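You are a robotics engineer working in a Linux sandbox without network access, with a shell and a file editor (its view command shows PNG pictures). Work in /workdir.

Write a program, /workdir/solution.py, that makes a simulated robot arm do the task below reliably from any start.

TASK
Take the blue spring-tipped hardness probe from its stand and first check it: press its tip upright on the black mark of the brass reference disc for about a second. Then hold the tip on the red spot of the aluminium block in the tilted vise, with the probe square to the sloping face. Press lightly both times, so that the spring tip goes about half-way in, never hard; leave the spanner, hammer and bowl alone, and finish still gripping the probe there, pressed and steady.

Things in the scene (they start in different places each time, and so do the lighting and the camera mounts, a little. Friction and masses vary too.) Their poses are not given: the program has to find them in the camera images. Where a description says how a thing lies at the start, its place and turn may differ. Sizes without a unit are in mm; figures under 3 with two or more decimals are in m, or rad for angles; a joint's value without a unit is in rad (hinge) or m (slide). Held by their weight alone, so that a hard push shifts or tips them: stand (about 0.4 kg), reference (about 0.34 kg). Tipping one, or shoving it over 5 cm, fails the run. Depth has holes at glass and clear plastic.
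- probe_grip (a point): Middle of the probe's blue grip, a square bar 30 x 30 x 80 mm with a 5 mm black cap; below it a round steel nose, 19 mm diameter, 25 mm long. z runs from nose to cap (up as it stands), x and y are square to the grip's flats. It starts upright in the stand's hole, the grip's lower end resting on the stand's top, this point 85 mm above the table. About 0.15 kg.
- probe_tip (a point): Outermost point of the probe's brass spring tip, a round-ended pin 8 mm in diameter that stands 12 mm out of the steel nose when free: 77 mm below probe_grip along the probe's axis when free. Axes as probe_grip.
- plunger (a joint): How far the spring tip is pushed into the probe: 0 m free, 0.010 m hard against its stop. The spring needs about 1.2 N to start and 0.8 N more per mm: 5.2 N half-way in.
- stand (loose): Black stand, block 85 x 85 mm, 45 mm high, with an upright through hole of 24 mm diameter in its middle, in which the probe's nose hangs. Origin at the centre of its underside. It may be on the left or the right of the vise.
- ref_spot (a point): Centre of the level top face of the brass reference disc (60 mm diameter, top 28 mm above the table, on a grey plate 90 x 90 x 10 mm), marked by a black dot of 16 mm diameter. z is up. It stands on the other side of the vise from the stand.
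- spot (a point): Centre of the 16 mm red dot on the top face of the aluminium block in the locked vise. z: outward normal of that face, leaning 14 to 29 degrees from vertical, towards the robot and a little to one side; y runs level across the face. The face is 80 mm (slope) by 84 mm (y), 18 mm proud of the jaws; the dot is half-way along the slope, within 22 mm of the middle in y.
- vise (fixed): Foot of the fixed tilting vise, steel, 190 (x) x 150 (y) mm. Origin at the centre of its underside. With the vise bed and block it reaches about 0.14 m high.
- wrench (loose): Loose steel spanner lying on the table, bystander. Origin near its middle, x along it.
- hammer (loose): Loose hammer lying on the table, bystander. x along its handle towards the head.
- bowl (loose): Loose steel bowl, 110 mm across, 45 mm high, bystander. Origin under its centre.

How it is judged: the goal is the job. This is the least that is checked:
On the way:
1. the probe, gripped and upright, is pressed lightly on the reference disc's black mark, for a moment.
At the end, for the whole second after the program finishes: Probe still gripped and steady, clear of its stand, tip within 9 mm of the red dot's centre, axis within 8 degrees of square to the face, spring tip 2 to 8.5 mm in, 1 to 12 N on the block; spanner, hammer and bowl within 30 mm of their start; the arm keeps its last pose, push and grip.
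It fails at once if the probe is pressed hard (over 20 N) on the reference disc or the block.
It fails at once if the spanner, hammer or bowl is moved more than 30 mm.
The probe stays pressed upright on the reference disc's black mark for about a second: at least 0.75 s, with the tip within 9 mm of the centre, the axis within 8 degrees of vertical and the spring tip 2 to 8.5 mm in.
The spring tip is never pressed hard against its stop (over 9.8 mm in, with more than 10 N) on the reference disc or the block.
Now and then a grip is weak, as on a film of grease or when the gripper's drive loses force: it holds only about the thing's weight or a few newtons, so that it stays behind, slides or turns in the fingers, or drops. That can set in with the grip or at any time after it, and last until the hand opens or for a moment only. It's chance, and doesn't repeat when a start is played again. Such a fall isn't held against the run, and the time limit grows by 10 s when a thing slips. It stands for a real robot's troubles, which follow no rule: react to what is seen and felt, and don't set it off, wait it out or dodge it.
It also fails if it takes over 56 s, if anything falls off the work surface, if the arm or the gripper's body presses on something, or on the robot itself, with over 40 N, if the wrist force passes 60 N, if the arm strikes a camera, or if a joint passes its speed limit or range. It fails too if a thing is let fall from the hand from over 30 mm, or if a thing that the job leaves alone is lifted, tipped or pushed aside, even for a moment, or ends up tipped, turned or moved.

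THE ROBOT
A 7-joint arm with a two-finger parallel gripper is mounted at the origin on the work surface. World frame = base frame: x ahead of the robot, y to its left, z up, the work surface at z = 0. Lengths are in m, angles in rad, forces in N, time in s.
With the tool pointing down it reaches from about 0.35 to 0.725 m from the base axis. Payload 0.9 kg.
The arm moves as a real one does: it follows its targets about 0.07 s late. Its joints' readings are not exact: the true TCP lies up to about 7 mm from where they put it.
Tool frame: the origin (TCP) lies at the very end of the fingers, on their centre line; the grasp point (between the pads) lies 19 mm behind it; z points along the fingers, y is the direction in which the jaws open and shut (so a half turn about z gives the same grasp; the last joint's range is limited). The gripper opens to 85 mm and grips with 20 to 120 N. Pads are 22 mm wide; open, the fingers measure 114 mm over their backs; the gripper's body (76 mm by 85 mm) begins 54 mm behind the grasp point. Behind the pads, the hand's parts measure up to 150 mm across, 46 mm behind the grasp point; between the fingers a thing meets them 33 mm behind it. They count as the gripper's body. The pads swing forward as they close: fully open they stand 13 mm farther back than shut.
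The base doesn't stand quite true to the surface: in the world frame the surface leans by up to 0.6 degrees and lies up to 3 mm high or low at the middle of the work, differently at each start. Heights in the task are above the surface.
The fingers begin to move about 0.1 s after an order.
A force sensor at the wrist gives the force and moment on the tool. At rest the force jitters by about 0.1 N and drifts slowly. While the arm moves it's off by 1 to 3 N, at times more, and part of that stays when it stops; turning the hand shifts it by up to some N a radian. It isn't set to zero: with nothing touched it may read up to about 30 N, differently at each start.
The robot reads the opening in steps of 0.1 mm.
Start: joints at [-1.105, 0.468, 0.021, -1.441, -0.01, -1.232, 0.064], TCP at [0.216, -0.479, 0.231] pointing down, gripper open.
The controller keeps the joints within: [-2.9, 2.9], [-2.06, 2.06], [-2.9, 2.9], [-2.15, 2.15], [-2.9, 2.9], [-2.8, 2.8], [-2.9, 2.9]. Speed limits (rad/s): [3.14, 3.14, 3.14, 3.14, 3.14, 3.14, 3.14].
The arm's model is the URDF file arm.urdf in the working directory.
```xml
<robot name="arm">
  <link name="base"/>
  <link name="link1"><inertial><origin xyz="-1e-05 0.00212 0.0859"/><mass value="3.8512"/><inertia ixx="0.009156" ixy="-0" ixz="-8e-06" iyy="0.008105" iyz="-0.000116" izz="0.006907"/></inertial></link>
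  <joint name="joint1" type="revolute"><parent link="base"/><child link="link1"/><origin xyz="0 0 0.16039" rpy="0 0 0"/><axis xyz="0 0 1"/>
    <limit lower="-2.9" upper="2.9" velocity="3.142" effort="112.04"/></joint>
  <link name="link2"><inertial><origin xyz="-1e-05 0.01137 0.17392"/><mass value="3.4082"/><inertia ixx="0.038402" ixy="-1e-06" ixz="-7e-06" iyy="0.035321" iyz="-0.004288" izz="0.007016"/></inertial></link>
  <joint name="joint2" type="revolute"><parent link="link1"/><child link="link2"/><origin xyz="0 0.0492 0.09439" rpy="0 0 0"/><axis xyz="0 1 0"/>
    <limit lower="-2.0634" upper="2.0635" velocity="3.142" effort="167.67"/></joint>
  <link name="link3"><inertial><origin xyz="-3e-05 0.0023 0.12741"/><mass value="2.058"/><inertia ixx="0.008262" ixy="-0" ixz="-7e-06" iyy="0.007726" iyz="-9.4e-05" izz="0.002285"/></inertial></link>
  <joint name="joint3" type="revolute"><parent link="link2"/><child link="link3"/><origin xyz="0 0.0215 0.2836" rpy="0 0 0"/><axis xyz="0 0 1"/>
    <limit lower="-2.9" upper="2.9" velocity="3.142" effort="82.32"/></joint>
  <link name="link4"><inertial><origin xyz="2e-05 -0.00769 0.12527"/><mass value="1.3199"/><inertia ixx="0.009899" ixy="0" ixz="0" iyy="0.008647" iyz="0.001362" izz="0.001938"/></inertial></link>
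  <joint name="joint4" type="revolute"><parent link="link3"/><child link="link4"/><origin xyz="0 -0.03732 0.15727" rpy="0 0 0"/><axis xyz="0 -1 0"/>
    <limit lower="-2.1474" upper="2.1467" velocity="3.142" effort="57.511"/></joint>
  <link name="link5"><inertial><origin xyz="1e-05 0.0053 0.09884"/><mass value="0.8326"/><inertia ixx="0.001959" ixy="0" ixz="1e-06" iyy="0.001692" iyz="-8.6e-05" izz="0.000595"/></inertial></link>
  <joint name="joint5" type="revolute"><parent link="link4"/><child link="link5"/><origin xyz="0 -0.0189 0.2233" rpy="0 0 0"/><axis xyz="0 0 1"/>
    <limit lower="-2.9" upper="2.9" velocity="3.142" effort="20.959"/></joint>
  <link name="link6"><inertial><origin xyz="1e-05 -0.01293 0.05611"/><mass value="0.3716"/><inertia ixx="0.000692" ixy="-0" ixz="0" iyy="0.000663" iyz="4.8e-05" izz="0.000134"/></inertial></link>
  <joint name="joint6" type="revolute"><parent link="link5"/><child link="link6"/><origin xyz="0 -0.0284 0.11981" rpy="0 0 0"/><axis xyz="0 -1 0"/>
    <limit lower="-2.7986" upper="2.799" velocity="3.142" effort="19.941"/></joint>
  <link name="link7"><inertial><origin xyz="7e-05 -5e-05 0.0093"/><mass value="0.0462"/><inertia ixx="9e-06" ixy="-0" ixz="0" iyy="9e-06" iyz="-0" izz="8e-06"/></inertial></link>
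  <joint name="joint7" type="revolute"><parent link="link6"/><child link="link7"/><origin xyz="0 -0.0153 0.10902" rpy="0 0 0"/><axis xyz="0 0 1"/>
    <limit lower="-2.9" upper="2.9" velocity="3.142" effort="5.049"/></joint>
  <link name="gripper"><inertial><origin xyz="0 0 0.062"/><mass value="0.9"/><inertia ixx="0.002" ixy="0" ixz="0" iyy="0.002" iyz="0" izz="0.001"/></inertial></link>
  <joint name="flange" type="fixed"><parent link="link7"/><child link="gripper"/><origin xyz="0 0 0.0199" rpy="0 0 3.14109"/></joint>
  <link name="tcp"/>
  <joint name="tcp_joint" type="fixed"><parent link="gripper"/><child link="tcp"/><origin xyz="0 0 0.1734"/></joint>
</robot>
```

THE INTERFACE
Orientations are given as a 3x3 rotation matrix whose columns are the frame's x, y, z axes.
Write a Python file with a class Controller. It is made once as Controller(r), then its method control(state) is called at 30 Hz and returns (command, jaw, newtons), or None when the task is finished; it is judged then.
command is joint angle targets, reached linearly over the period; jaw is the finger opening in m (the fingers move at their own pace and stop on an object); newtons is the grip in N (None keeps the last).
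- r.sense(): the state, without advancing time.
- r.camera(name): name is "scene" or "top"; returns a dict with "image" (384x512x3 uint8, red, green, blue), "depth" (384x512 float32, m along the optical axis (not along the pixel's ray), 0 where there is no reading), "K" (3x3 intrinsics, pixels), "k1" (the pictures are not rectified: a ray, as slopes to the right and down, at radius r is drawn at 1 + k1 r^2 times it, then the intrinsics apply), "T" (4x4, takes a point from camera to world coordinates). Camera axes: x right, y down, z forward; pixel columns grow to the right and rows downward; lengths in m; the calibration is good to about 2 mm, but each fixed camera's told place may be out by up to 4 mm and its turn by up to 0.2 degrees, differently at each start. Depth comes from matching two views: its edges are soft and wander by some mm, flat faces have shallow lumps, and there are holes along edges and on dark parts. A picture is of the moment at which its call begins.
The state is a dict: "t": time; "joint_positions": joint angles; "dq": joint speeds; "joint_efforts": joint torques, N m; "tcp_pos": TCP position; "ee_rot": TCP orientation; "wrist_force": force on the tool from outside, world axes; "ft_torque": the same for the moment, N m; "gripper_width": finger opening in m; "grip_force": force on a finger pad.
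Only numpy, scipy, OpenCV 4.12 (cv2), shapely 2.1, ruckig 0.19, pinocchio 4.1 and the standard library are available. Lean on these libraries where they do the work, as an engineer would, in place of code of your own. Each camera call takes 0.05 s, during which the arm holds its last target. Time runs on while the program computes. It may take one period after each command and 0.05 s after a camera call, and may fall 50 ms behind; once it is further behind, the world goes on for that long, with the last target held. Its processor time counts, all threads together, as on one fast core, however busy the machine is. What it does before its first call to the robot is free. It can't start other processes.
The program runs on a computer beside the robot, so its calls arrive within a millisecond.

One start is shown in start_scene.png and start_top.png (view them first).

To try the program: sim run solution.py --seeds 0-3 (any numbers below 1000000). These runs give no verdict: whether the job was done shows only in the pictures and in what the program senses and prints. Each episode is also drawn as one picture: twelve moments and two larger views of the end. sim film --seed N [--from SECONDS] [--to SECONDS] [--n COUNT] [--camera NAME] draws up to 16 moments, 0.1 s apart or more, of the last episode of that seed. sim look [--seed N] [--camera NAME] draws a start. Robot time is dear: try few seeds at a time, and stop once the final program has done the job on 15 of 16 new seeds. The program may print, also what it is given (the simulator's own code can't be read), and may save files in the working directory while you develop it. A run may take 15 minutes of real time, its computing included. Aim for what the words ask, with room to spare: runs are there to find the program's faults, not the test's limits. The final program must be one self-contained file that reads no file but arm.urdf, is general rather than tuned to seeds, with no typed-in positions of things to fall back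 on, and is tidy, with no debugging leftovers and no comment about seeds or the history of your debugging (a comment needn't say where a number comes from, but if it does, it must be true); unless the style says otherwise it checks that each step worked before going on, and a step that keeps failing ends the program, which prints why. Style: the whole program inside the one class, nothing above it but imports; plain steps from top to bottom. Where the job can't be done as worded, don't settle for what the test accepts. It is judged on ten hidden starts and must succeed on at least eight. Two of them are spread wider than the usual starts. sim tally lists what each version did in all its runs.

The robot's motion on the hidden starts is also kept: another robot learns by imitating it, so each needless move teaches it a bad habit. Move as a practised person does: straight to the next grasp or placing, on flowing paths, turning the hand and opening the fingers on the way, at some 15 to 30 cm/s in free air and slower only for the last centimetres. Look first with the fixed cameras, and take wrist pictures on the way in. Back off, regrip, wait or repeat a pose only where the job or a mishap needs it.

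View /workdir/start_scene.png

View /workdir/start_top.png

```bash
cd /workdir; ls -la; sim --help; sim run --help; sim look --help; nproc; cat arm.urdf | head -5; python -c "import matplotlib"
```

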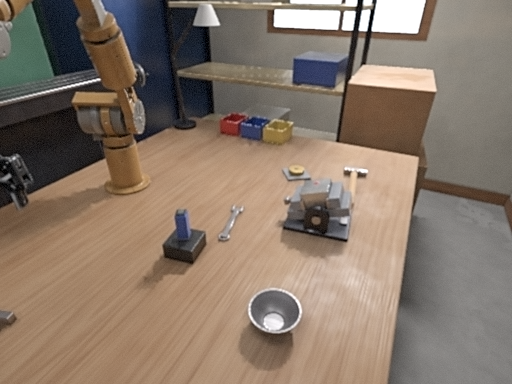

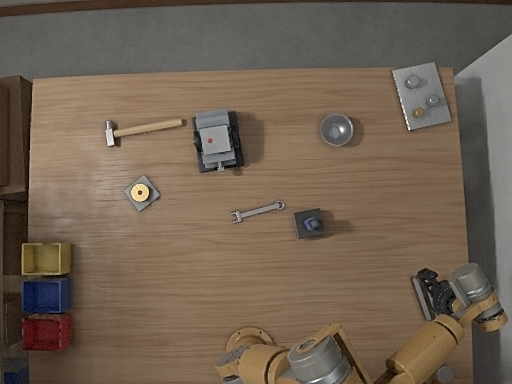

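```text
total 556
drwxr-xr-x  3 agent agent   4096 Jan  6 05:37 .
drwxr-xr-x 23 root  root    4096 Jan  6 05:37 ..
-rw-r--r--  1 agent agent   3454 Jan  1  1970 arm.urdf
drwxr-xr-x  2 agent agent   4096 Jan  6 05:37 pics
-rw-r--r--  1 agent agent 279827 Jan  1  1970 start_scene.png
-rw-r--r--  1 agent agent 269595 Jan  1  1970 start_top.png
usage: sim [-h] {run,look,film,tally} ...

positional arguments:
  {run,look,film,tally}

options:
  -h, --help            show this help message and exit
usage: sim run [-h] [--seeds SEEDS] [--film] program

positional arguments:
  program

options:
  -h, --help     show this help message and exit
  --seeds SEEDS
  --film
usage: sim look [-h] [--seed SEED] [--camera CAMERA]

options:
  -h, --help       show this help message and exit
  --seed SEED
  --camera CAMERA
4
<robot name="arm">
  <link name="base"/>
  <link name="link1"><inertial><origin xyz="-1e-05 0.00212 0.0859"/><mass value="3.8512"/><inertia ixx="0.009156" ixy="-0" ixz="-8e-06" iyy="0.008105" iyz="-0.000116" izz="0.006907"/></inertial></link>
  <joint name="joint1" type="revolute"><parent link="base"/><child link="link1"/><origin xyz="0 0 0.16039" rpy="0 0 0"/><axis xyz="0 0 1"/>
    <limit lower="-2.9" upper="2.9" velocity="3.142" effort="112.04"/></joint>
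Traceback (most recent call last):
  File "<string>", line 1, in <module>
    import matplotlib
ModuleNotFoundError: No module named 'matplotlib'
```

```bash
cd /workdir; mkdir -p data; cat > snap.py <<'E'
import numpy as np, pickle, time, os
class Controller:
    def __init__(s,r):
        s.r=r
    def control(s,st):
        d={'st':st}
        for n in('top','scene'):
            d[n]=[s.r.camera(n) for _ in range(3)]
        k=int(abs(d['top'][0]['T'][0,3])*1e7)
        pickle.dump(d,open(f'data/s_{k}.pkl','wb'))
        print('KEY',k)
        np.set_printoptions(precision=4,suppress=True)
        for n in('top','scene'):
            c=d[n][0];print(c['K'].ravel(),c['k1'],c['T'][:3].ravel())
        print(st)
        return None
E
time sim run snap.py --seeds 0-7; ls data pics
```

```text
seed 0: ran (1.6 s)
  peaks (forces smoothed over 0.04 s; joint_speed as a share of its limit): {'wrist_N': 0.02, 'joint_speed': 0.0}
  printed:
    KEY 4118495
    [372.5155   0.     254.5868   0.     372.5155 190.4816   0.       0.
       1.    ] -0.07593943023578888 [-0.0059 -0.9953  0.0963  0.4118 -1.      0.0062  0.0028 -0.0325 -0.0033
     -0.0962 -0.9954  1.2358]
    [321.3147   0.     255.7371   0.     321.3147 193.866    0.       0.
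       1.    ] 0.007316435605796625 [ 0.8948  0.2511 -0.369   0.8547  0.4464 -0.4979  0.7435 -0.7075  0.003
     -0.8301 -0.5577  0.6121]
    {'t': 0.0, 'joint_positions': array([-1.1046,  0.469 ,  0.0206, -1.4421, -0.0097, -1.232 ,  0.0644]), 'dq': array([-0.0008, -0.0004, -0.0004, -0.0003,  0.0006,  0.0013,  0.0003]), 'joint_efforts': array([ -0.0819, -21.1906,  -0.9083,   8.2925,  -0.4932,   0.0226,
             0.0156]), 'tcp_pos': array([ 0.2158, -0.4782,  0.2307]), 'ee_rot': array([[ 0.4113, -0.9115, -0.0005],
           [-0.9115, -0.4113,  0.0014],
           [-0.0015, -0.0001, -1.    ]]), 'wrist_force': array([  9.1377,  17.8342, -29.8896]), 'ft_torque': array([ 0.5723, -0.0249,  0.1588]), 'grip_force': 0.0, 'gripper_width': 0.085455}
seed 1: ran (1.6 s)
  peaks (forces smoothed over 0.04 s; joint_speed as a share of its limit): {'wrist_N': 0.06, 'joint_speed': 0.0}
  printed:
    KEY 4070104
    [372.5155   0.     254.5868   0.     372.5155 190.4816   0.       0.
       1.    ] -0.07593943023578888 [-0.0202 -0.995   0.0975  0.407  -0.9998  0.0202 -0.0012 -0.0152 -0.0008
     -0.0975 -0.9952  1.2567]
    [321.3147   0.     255.7371   0.     321.3147 193.866    0.       0.
       1.    ] 0.007316435605796625 [ 0.8988  0.2268 -0.3751  0.8613  0.4383 -0.4664  0.7684 -0.7258 -0.0007
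     -0.855  -0.5186  0.5743]
    {'t': 0.0, 'joint_positions': array([-1.1046,  0.469 ,  0.0206, -1.442 , -0.0097, -1.232 ,  0.0644]), 'dq': array([-0.0004, -0.0005,  0.0009,  0.0063,  0.0003, -0.0005,  0.0005]), 'joint_efforts': array([  0.1391, -27.238 ,  -0.8085,  10.6026,  -0.4602,   0.0253,
             0.0153]), 'tcp_pos': array([ 0.2158, -0.4782,  0.2307]), 'ee_rot': array([[ 0.4113, -0.9115, -0.0005],
           [-0.9115, -0.4113,  0.0013],
           [-0.0014, -0.0001, -1.    ]]), 'wrist_force': array([  2.7308, -16.8083,  -7.7022]), 'ft_torque': array([ 0.0458, -0.0024,  0.0101]), 'grip_force': 0.0, 'gripper_width': 0.085455}
seed 2: ran (1.6 s)
  peaks (forces smoothed over 0.04 s; joint_speed as a share of its limit): {'wrist_N': 0.01, 'joint_speed': 0.0}
  printed:
    KEY 4040655
    [372.5155   0.     254.5868   0.     372.5155 190.4816   0.       0.
       1.    ] -0.07593943023578888 [ 0.0148 -0.9947  0.1022  0.4041 -0.9997 -0.0168 -0.0182 -0.0067  0.0198
     -0.1019 -0.9946  1.2582]
    [321.3147   0.     255.7371   0.     321.3147 193.866    0.       0.
       1.    ] 0.007316435605796625 [ 0.8929  0.2375 -0.3825  0.8735  0.4499 -0.5038  0.7374 -0.7037 -0.0176
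     -0.8306 -0.5566  0.5964]
    {'t': 0.0, 'joint_positions': array([-1.1046,  0.469 ,  0.0206, -1.4421, -0.0097, -1.232 ,  0.0644]), 'dq': array([ 0.0004,  0.0002,  0.0005, -0.0008,  0.0004,  0.0009,  0.0002]), 'joint_efforts': array([ -0.1345, -21.1806,  -0.9471,   8.2937,  -0.4927,   0.0243,
            -0.0027]), 'tcp_pos': array([ 0.2158, -0.4782,  0.2307]), 'ee_rot': array([[ 0.4113, -0.9115, -0.0005],
           [-0.9115, -0.4113,  0.0014],
           [-0.0015, -0.0001, -1.    ]]), 'wrist_force': array([ -0.6808,  -6.5642, -25.5989]), 'ft_torque': array([ 0.1765, -0.3748,  0.0905]), 'grip_force': 0.0, 'gripper_width': 0.085455}
seed 3: ran (1.6 s)
  peaks (forces smoothed over 0.04 s; joint_speed as a share of its limit): {'wrist_N': 0.06, 'joint_speed': 0.0}
  printed:
    KEY 4070506
    [372.5155   0.     254.5868   0.     372.5155 190.4816   0.       0.
       1.    ] -0.07593943023578888 [ 0.0234 -0.9964  0.0809  0.4071 -0.9997 -0.0223  0.0141 -0.0185 -0.0122
     -0.0813 -0.9966  1.2569]
    [321.3147   0.     255.7371   0.     321.3147 193.866    0.       0.
       1.    ] 0.007316435605796625 [ 0.8914  0.2572 -0.3732  0.8672  0.4532 -0.4958  0.7408 -0.7172  0.0056
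     -0.8295 -0.5585  0.6014]
    {'t': 0.0, 'joint_positions': array([-1.1046,  0.469 ,  0.0206, -1.4421, -0.0097, -1.232 ,  0.0644]), 'dq': array([ 0.0001,  0.0004, -0.0003, -0.0003,  0.0001, -0.0001, -0.0001]), 'joint_efforts': array([ -0.2044, -27.383 ,  -1.0035,   8.2444,  -0.5012,   0.0192,
             0.0188]), 'tcp_pos': array([ 0.2158, -0.4782,  0.2307]), 'ee_rot': array([[ 0.4113, -0.9115, -0.0005],
           [-0.9115, -0.4113,  0.0014],
           [-0.0015, -0.0001, -1.    ]]), 'wrist_force': array([ 8.359 , -0.145 ,  0.5631]), 'ft_torque': array([-0.0081, -0.1096,  0.0645]), 'grip_force': 0.0, 'gripper_width': 0.085455}
seed 4: ran (1.6 s)
  peaks (forces smoothed over 0.04 s; joint_speed as a share of its limit): {'wrist_N': 0.07, 'joint_speed': 0.0}
  printed:
    KEY 4046678
    [372.5155   0.     254.5868   0.     372.5155 190.4816   0.       0.
       1.    ] -0.07593943023578888 [ 0.0132 -0.9946  0.1031  0.4047 -0.9998 -0.0119  0.0139 -0.0264 -0.0126
     -0.1033 -0.9946  1.2638]
    [321.3147   0.     255.7371   0.     321.3147 193.866    0.       0.
       1.    ] 0.007316435605796625 [ 0.8836  0.2391 -0.4025  0.8744  0.4679 -0.4809  0.7415 -0.6887 -0.0163
     -0.8435 -0.5369  0.6022]
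    {'t': 0.0, 'joint_positions': array([-1.1046,  0.469 ,  0.0206, -1.4421, -0.0097, -1.232 ,  0.0644]), 'dq': array([-0.0002, -0.0003, -0.0002, -0.0002,  0.    ,  0.0002,  0.0002]), 'joint_efforts': array([  0.1169, -27.3216,  -0.8504,   8.2769,  -0.4811,   0.0379,
            -0.0068]), 'tcp_pos': array([ 0.2158, -0.4782,  0.2307]), 'ee_rot': array([[ 0.4113, -0.9115, -0.0005],
           [-0.9115, -0.4113,  0.0014],
           [-0.0015, -0.0001, -1.    ]]), 'wrist_force': array([-20.6773,  -1.6281,  -6.3128]), 'ft_torque': array([-0.0786,  0.5632,  0.1389]), 'grip_force': 0.0, 'gripper_width': 0.085455}
seed 5: ran (1.6 s)
  peaks (forces smoothed over 0.04 s; joint_speed as a share of its limit): {'wrist_N': 0.06, 'joint_speed': 0.0}
  printed:
    KEY 4057493
    [372.5155   0.     254.5868   0.     372.5155 190.4816   0.       0.
       1.    ] -0.07593943023578888 [-0.0148 -0.9957  0.091   0.4057 -0.9999  0.014  -0.0101 -0.0141  0.0088
     -0.0911 -0.9958  1.2464]
    [321.3147   0.     255.7371   0.     321.3147 193.866    0.       0.
       1.    ] 0.007316435605796625 [ 0.8987  0.2505 -0.3601  0.8601  0.4381 -0.4729  0.7645 -0.7227  0.0212
     -0.8448 -0.5347  0.5931]
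    {'t': 0.0, 'joint_positions': array([-1.1046,  0.469 ,  0.0206, -1.442 , -0.0097, -1.232 ,  0.0644]), 'dq': array([-0.0003, -0.0009,  0.0002,  0.0049,  0.0008, -0.0001, -0.0008]), 'joint_efforts': array([ -0.1091, -27.1413,  -0.9152,  10.5812,  -0.5026,   0.0237,
             0.0225]), 'tcp_pos': array([ 0.2158, -0.4782,  0.2307]), 'ee_rot': array([[ 0.4113, -0.9115, -0.0005],
           [-0.9115, -0.4113,  0.0013],
           [-0.0014, -0.0001, -1.    ]]), 'wrist_force': array([  4.194 , -21.0177,  -4.0688]), 'ft_torque': array([-1.4354, -0.1715, -0.5834]), 'grip_force': 0.0, 'gripper_width': 0.085455}
seed 6: ran (1.6 s)
  peaks (forces smoothed over 0.04 s; joint_speed as a share of its limit): {'wrist_N': 0.06, 'joint_speed': 0.0}
  printed:
    KEY 4424768
    [372.5155   0.     254.5868   0.     372.5155 190.4816   0.       0.
       1.    ] -0.07593943023578888 [ 0.0119 -0.9973  0.0723  0.4425 -0.9999 -0.0119  0.001  -0.032  -0.0002
     -0.0723 -0.9974  1.2511]
    [321.3147   0.     255.7371   0.     321.3147 193.866    0.       0.
       1.    ] 0.007316435605796625 [ 0.8974  0.2372 -0.3721  0.8601  0.4412 -0.4869  0.7538 -0.7126 -0.0023
     -0.8406 -0.5416  0.6049]
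    {'t': 0.0, 'joint_positions': array([-1.1046,  0.469 ,  0.0206, -1.442 , -0.0097, -1.232 ,  0.0644]), 'dq': array([ 0.0001, -0.0008, -0.0005,  0.0051,  0.0007,  0.0004, -0.0001]), 'joint_efforts': array([  0.1065, -21.1815,  -0.8328,  10.5972,  -0.4932,   0.0313,
             0.0035]), 'tcp_pos': array([ 0.2158, -0.4783,  0.2307]), 'ee_rot': array([[ 0.4113, -0.9115, -0.0005],
           [-0.9115, -0.4113,  0.0013],
           [-0.0014, -0.0001, -1.    ]]), 'wrist_force': array([-9.4215, 23.6467,  2.6548]), 'ft_torque': array([ 0.7258,  0.3719, -0.7359]), 'grip_force': 0.0, 'gripper_width': 0.085455}
seed 7: ran (1.6 s)
  peaks (forces smoothed over 0.04 s; joint_speed as a share of its limit): {'wrist_N': 0.02, 'joint_speed': 0.0}
  printed:
    KEY 3880950
    [372.5155   0.     254.5868   0.     372.5155 190.4816   0.       0.
       1.    ] -0.07593943023578888 [ 0.0289 -0.9933  0.1116  0.3881 -0.9993 -0.0263  0.0247 -0.0343 -0.0216
     -0.1123 -0.9934  1.2401]
    [321.3147   0.     255.7371   0.     321.3147 193.866    0.       0.
       1.    ] 0.007316435605796625 [ 0.9104  0.2055 -0.3591  0.8467  0.4133 -0.4896  0.7678 -0.7276 -0.018
     -0.8474 -0.5306  0.5728]
    {'t': 0.0, 'joint_positions': array([-1.1046,  0.469 ,  0.0206, -1.4421, -0.0097, -1.232 ,  0.0644]), 'dq': array([ 0.0002,  0.0001,  0.0006, -0.0011, -0.0001,  0.001 , -0.    ]), 'joint_efforts': array([ -0.1649, -21.1981,  -0.9877,   8.3113,  -0.5075,   0.0033,
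             0.0168]), 'tcp_pos': array([ 0.2158, -0.4782,  0.2307]), 'ee_rot': array([[ 0.4113, -0.9115, -0.0006],
           [-0.9115, -0.4113,  0.0014],
           [-0.0015, -0.0001, -1.    ]]), 'wrist_force': array([  4.9527, -16.6236,   1.873 ]), 'ft_torque': array([-0.395 , -0.1338, -0.1662]), 'grip_force': 0.0, 'gripper_width': 0.085455}
8 run
data:
s_3880950.pkl
s_4040655.pkl
s_4046678.pkl
s_4057493.pkl
s_4070104.pkl
s_4070506.pkl
s_4118495.pkl
s_4424768.pkl

pics:

real	0m6.952s
user	0m0.022s
sys	0m0.000s
```

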